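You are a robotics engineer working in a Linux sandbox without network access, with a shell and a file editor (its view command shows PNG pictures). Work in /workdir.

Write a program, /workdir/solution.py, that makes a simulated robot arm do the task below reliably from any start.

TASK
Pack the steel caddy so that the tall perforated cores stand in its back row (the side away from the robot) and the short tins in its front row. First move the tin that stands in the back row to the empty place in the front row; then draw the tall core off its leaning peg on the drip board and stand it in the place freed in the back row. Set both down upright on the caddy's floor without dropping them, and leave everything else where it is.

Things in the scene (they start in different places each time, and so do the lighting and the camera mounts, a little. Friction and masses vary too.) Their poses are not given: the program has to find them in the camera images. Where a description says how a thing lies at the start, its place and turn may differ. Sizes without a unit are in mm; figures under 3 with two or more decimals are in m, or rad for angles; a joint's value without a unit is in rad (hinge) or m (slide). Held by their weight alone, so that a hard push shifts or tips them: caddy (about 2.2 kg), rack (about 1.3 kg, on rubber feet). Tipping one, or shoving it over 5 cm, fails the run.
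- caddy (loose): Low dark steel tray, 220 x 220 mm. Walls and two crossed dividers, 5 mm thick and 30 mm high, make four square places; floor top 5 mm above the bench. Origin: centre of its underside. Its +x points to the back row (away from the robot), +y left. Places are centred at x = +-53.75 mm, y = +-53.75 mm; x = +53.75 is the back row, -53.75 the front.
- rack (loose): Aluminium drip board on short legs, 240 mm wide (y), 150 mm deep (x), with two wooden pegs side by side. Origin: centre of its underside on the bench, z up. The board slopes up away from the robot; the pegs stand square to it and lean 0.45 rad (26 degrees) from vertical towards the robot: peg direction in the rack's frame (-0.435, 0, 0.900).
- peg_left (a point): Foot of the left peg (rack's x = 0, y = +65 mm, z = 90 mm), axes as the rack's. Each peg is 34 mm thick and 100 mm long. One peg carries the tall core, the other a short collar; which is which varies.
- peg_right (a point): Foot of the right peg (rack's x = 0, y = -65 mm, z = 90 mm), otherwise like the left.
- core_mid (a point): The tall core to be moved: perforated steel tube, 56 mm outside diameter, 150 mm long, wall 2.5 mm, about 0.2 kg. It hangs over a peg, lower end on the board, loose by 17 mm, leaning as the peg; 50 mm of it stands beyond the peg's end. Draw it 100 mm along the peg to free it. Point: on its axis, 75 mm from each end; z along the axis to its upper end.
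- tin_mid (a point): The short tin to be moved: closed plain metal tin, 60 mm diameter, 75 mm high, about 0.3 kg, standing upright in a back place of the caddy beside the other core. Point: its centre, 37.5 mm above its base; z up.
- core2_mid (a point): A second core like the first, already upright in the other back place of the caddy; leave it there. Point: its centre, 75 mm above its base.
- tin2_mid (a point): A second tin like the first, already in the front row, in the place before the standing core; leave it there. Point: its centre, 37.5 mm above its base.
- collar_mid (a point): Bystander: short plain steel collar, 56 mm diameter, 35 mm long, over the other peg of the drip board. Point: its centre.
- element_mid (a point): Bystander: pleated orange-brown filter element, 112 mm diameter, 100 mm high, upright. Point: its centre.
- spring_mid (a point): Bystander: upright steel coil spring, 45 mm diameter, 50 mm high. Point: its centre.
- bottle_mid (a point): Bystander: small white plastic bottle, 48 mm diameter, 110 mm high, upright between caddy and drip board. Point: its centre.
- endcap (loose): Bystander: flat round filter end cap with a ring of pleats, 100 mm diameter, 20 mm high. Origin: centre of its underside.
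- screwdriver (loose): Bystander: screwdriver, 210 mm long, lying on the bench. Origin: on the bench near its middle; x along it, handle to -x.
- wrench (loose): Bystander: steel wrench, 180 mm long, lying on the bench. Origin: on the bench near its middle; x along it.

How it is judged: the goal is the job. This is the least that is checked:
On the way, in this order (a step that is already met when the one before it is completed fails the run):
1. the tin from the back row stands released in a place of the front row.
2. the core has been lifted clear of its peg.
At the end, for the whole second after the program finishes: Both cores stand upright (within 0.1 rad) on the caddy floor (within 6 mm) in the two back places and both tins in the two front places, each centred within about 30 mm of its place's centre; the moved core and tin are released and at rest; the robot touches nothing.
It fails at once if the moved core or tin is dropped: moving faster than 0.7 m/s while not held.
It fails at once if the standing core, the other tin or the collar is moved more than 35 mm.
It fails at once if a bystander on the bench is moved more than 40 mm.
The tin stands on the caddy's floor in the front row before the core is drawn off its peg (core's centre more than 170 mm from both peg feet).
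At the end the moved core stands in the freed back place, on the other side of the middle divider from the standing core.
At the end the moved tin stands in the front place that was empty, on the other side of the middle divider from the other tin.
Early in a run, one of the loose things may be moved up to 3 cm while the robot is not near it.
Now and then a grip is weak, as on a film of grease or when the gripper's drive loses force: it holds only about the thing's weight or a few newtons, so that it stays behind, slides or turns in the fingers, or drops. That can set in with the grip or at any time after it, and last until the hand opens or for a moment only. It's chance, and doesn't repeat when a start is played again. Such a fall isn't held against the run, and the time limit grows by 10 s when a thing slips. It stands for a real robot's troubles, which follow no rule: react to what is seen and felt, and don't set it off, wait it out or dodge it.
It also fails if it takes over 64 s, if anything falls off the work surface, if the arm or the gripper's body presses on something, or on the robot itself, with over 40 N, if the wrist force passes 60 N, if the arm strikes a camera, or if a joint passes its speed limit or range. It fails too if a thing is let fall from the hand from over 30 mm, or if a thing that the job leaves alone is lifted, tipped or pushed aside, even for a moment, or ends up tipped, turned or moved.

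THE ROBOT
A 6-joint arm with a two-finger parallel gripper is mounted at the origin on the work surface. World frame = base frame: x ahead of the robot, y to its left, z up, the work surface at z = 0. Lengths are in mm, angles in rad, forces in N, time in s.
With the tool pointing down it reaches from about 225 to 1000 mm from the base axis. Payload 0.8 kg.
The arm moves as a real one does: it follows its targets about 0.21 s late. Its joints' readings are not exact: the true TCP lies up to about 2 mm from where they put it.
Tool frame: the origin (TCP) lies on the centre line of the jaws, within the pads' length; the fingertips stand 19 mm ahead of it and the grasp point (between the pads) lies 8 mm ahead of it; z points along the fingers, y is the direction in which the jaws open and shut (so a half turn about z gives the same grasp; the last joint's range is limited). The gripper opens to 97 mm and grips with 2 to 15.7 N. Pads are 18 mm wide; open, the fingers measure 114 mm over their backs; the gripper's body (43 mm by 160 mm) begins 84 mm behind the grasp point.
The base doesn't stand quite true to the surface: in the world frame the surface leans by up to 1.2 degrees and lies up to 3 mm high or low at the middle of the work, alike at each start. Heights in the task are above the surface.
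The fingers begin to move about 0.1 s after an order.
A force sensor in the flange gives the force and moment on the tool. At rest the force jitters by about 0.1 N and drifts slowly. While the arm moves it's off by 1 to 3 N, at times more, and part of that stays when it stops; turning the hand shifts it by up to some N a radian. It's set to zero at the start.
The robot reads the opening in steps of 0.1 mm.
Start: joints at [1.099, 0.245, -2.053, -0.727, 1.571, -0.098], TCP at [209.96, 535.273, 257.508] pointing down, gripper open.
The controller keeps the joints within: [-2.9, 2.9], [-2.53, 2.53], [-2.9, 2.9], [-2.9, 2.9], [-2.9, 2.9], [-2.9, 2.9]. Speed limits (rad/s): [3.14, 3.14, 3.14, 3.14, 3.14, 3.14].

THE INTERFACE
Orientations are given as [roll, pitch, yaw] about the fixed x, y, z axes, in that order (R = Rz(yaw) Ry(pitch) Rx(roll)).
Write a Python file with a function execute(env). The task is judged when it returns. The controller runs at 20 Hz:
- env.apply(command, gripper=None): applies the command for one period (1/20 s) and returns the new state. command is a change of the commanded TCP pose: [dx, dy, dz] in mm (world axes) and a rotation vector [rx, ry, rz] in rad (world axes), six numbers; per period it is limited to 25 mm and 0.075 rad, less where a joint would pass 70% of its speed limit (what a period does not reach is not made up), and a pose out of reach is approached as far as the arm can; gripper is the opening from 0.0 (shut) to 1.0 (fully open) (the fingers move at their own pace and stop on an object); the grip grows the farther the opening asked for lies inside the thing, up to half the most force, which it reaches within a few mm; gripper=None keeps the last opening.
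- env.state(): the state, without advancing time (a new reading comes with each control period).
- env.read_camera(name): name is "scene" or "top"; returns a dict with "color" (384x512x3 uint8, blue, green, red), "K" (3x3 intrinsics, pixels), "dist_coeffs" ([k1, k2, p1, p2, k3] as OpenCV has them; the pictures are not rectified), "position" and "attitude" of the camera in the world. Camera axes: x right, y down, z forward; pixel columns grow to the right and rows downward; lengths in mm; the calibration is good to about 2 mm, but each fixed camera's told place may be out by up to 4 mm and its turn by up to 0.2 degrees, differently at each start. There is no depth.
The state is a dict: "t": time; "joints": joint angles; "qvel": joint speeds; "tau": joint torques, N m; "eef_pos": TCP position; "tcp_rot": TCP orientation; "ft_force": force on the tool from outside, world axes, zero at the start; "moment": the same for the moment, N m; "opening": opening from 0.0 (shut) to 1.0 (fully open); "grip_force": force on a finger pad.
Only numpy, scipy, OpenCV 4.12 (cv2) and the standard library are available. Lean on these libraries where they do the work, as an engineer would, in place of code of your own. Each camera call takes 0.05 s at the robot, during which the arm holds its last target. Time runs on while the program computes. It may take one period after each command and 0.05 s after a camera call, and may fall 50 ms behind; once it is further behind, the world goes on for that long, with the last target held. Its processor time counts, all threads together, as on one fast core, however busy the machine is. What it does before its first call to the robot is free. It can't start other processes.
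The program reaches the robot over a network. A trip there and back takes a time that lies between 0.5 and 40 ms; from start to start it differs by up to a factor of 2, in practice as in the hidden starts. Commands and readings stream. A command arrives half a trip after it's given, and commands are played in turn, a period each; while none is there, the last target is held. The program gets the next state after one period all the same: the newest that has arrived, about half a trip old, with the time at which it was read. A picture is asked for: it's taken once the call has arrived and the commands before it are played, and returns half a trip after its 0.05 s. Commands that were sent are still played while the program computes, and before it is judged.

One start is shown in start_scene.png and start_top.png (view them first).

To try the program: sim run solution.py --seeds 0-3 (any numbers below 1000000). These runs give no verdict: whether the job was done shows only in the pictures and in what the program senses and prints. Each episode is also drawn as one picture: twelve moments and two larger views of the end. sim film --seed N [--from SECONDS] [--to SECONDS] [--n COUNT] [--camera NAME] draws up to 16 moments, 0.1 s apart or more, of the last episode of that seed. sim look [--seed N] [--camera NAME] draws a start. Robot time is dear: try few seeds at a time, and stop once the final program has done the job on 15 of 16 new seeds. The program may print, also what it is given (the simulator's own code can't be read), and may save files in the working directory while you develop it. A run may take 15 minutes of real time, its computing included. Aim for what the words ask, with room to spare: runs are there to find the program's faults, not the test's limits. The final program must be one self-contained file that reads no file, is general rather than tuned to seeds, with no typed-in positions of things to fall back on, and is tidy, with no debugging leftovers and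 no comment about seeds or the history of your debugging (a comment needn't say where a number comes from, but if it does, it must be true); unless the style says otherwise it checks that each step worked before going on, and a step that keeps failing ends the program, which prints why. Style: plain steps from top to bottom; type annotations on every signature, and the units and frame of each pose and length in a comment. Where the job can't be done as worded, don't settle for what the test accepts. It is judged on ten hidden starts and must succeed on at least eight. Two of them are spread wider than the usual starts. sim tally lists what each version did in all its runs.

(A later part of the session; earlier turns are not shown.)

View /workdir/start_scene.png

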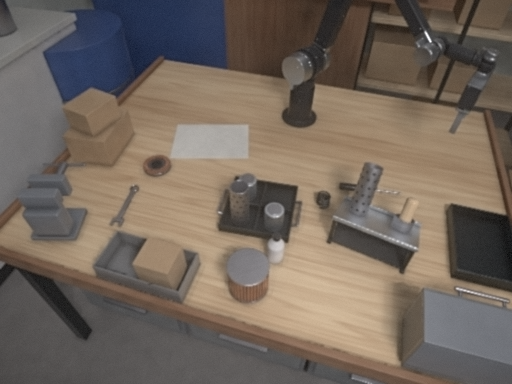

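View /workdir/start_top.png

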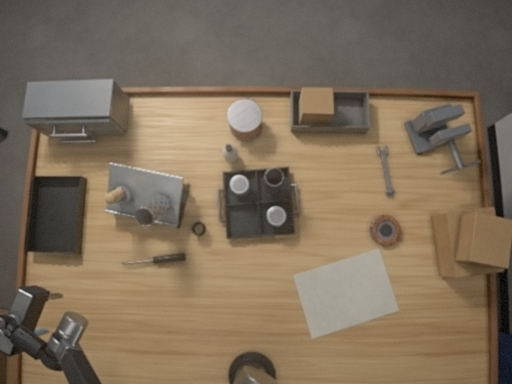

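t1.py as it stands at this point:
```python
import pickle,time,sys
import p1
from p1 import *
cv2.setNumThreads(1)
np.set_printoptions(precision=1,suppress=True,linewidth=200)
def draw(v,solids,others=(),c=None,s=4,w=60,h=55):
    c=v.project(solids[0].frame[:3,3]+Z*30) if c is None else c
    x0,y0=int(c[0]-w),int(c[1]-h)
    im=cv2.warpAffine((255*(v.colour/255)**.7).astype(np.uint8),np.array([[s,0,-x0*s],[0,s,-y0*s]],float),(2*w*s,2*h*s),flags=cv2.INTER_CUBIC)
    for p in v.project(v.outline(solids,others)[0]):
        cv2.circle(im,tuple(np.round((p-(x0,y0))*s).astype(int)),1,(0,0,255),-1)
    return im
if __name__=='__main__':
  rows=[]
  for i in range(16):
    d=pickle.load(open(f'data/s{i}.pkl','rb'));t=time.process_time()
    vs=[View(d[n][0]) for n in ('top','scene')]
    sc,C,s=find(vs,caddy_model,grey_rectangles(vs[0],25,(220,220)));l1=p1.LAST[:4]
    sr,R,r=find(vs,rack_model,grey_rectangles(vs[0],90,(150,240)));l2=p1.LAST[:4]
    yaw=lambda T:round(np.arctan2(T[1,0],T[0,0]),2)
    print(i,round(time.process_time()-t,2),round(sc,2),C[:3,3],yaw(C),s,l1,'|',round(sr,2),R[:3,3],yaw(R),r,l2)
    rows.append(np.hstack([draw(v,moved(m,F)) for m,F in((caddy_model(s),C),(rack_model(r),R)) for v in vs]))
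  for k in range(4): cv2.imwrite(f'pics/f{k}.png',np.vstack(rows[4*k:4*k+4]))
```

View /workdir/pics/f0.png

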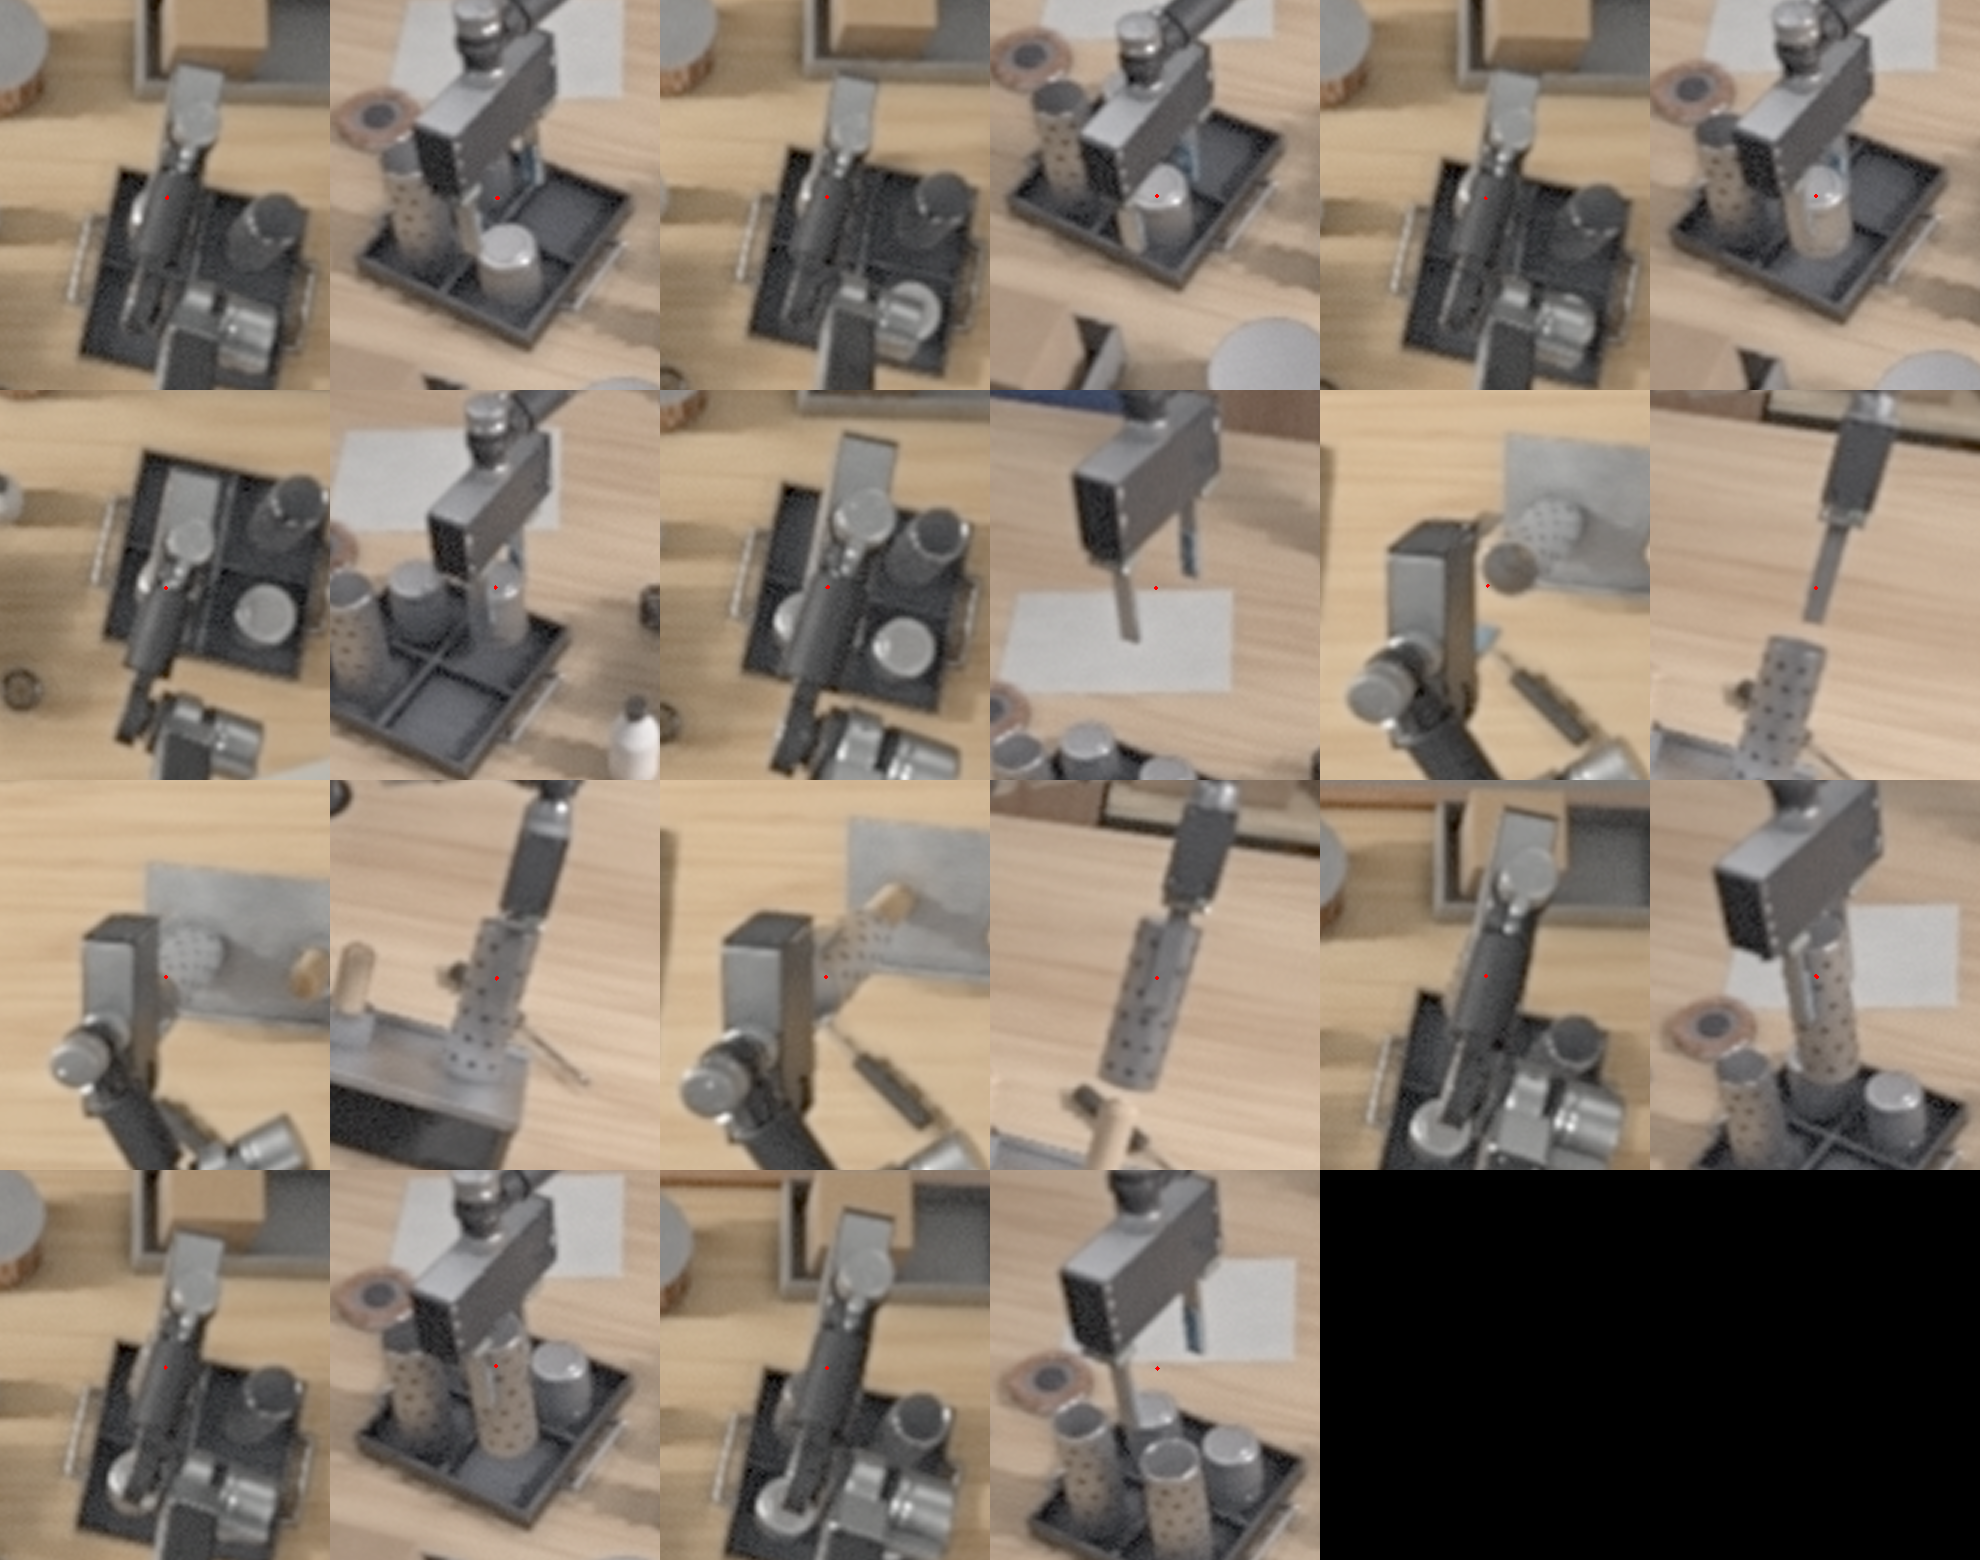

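```bash
cd /workdir; cat > t4.py <<'E'
from t1 import *
LOG,SH,C,s,R,r=pickle.load(open('data/x1.pkl','rb'))
def hp(st):
    T=np.eye(4);T[:3,:3]=Rotation.from_euler('xyz',st['tcp_rot']).as_matrix();T[:3,3]=st['eef_pos'];return T@pose(8*Z)
def hm(g,op):
    w,l,z0,z1,fw,ft=g
    return [Box(pose(-Z*(z0+z1)/2),(w,l,z1-z0))]+[Box(pose((0,k*(op*48.5+ft/2),(11-z0)/2)),(fw,ft,z0+11)) for k in(1,-1)]
g=np.array([43,160,84,154,18,8.5])
D=[]
for k,(name,sh,st) in enumerate(SH):
    if k in(1,7,8,11,12,15): D.append([View(sh[1]),hp(st),st['opening'],1])
    if k in(8,9,11): D.append([View(sh[0]),hp(st),st['opening'],0])
for it in range(3):
    M=[]
    for v,H,op,c in D:
        m=refine([v],moved(hm(g,op),H),(),v.axes.T[:2]);M.append(m)
        if it==2:print(c,m[:3,3]@v.axes,score([v],moved(hm(g,op),m@H)))
    for k in range(6):
        c=np.arange(-7,7.1,1)
        val=[np.mean([score([v],moved(hm(g+np.eye(6)[k]*a,op),m@H)) for (v,H,op,_),m in zip(D,M)]) for a in c]
        if it==2:print(k,np.array(val)*100)
        g[k]+=c[np.argmax(val)]
    print(g)
T=[draw(v,moved(hm(g,op),m@H),c=v.project(point(H,-80*Z)),s=5,w=50,h=55) for (v,H,op,_),m in zip(D,M)]
cv2.imwrite('pics/f0.png',np.vstack([np.hstack(T[3*k:3*k+3]) for k in range(3)]))
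E
python3 t4.py
```

View /workdir/pics/f0.png

```text
[ 42.  155.   84.  153.   15.    6.5]
[ 42.  155.   81.  153.   15.    8.5]
1 [ 2.7 -4.3  0. ] 0.6462662968275136
1 [ 2.3 -5.9 -0. ] 0.7494572384203934
1 [ 3.1  1.7 -0. ] 0.6424636267133321
0 [-5.4 -2.1  0. ] 0.7660215361715106
0 [-5.6 -1.9  0. ] 0.6293211563719053
1 [ 4.4 -2.  -0. ] 0.780054651699081
0 [-6.4 -1.5  0. ] 0.656954403575627
1 [ 2.9 -5.  -0. ] 0.6315634591193728
1 [ 2.8 -4.5 -0. ] 0.7520042640520972
0 [66.7 67.4 68.  68.2 68.6 69.  69.3 69.5 69.3 68.6 67.6 66.6 65.3 63.1 60.4]
1 [67.2 67.5 67.9 68.3 68.8 69.2 69.4 69.5 69.4 69.5 69.6 69.5 69.3 69.1 68.8]
2 [65.3 65.9 66.7 67.8 68.7 69.2 69.3 69.6 69.4 69.5 69.3 68.8 68.2 67.7 66.8]
3 [67.2 68.2 68.9 69.5 69.6 69.4 69.5 69.6 69.2 68.8 68.1 66.8 65.5 65.  64.6]
4 [66.9 67.8 68.6 69.2 69.2 69.5 69.5 69.6 69.6 69.3 68.7 68.4 67.9 67.3 66.5]
5 [67.5 68.2 68.8 69.1 69.3 69.4 69.6 69.6 69.7 69.6 69.3 68.4 67.8 67.1 66.4]
[ 42.  158.   81.  150.   15.    9.5]
```

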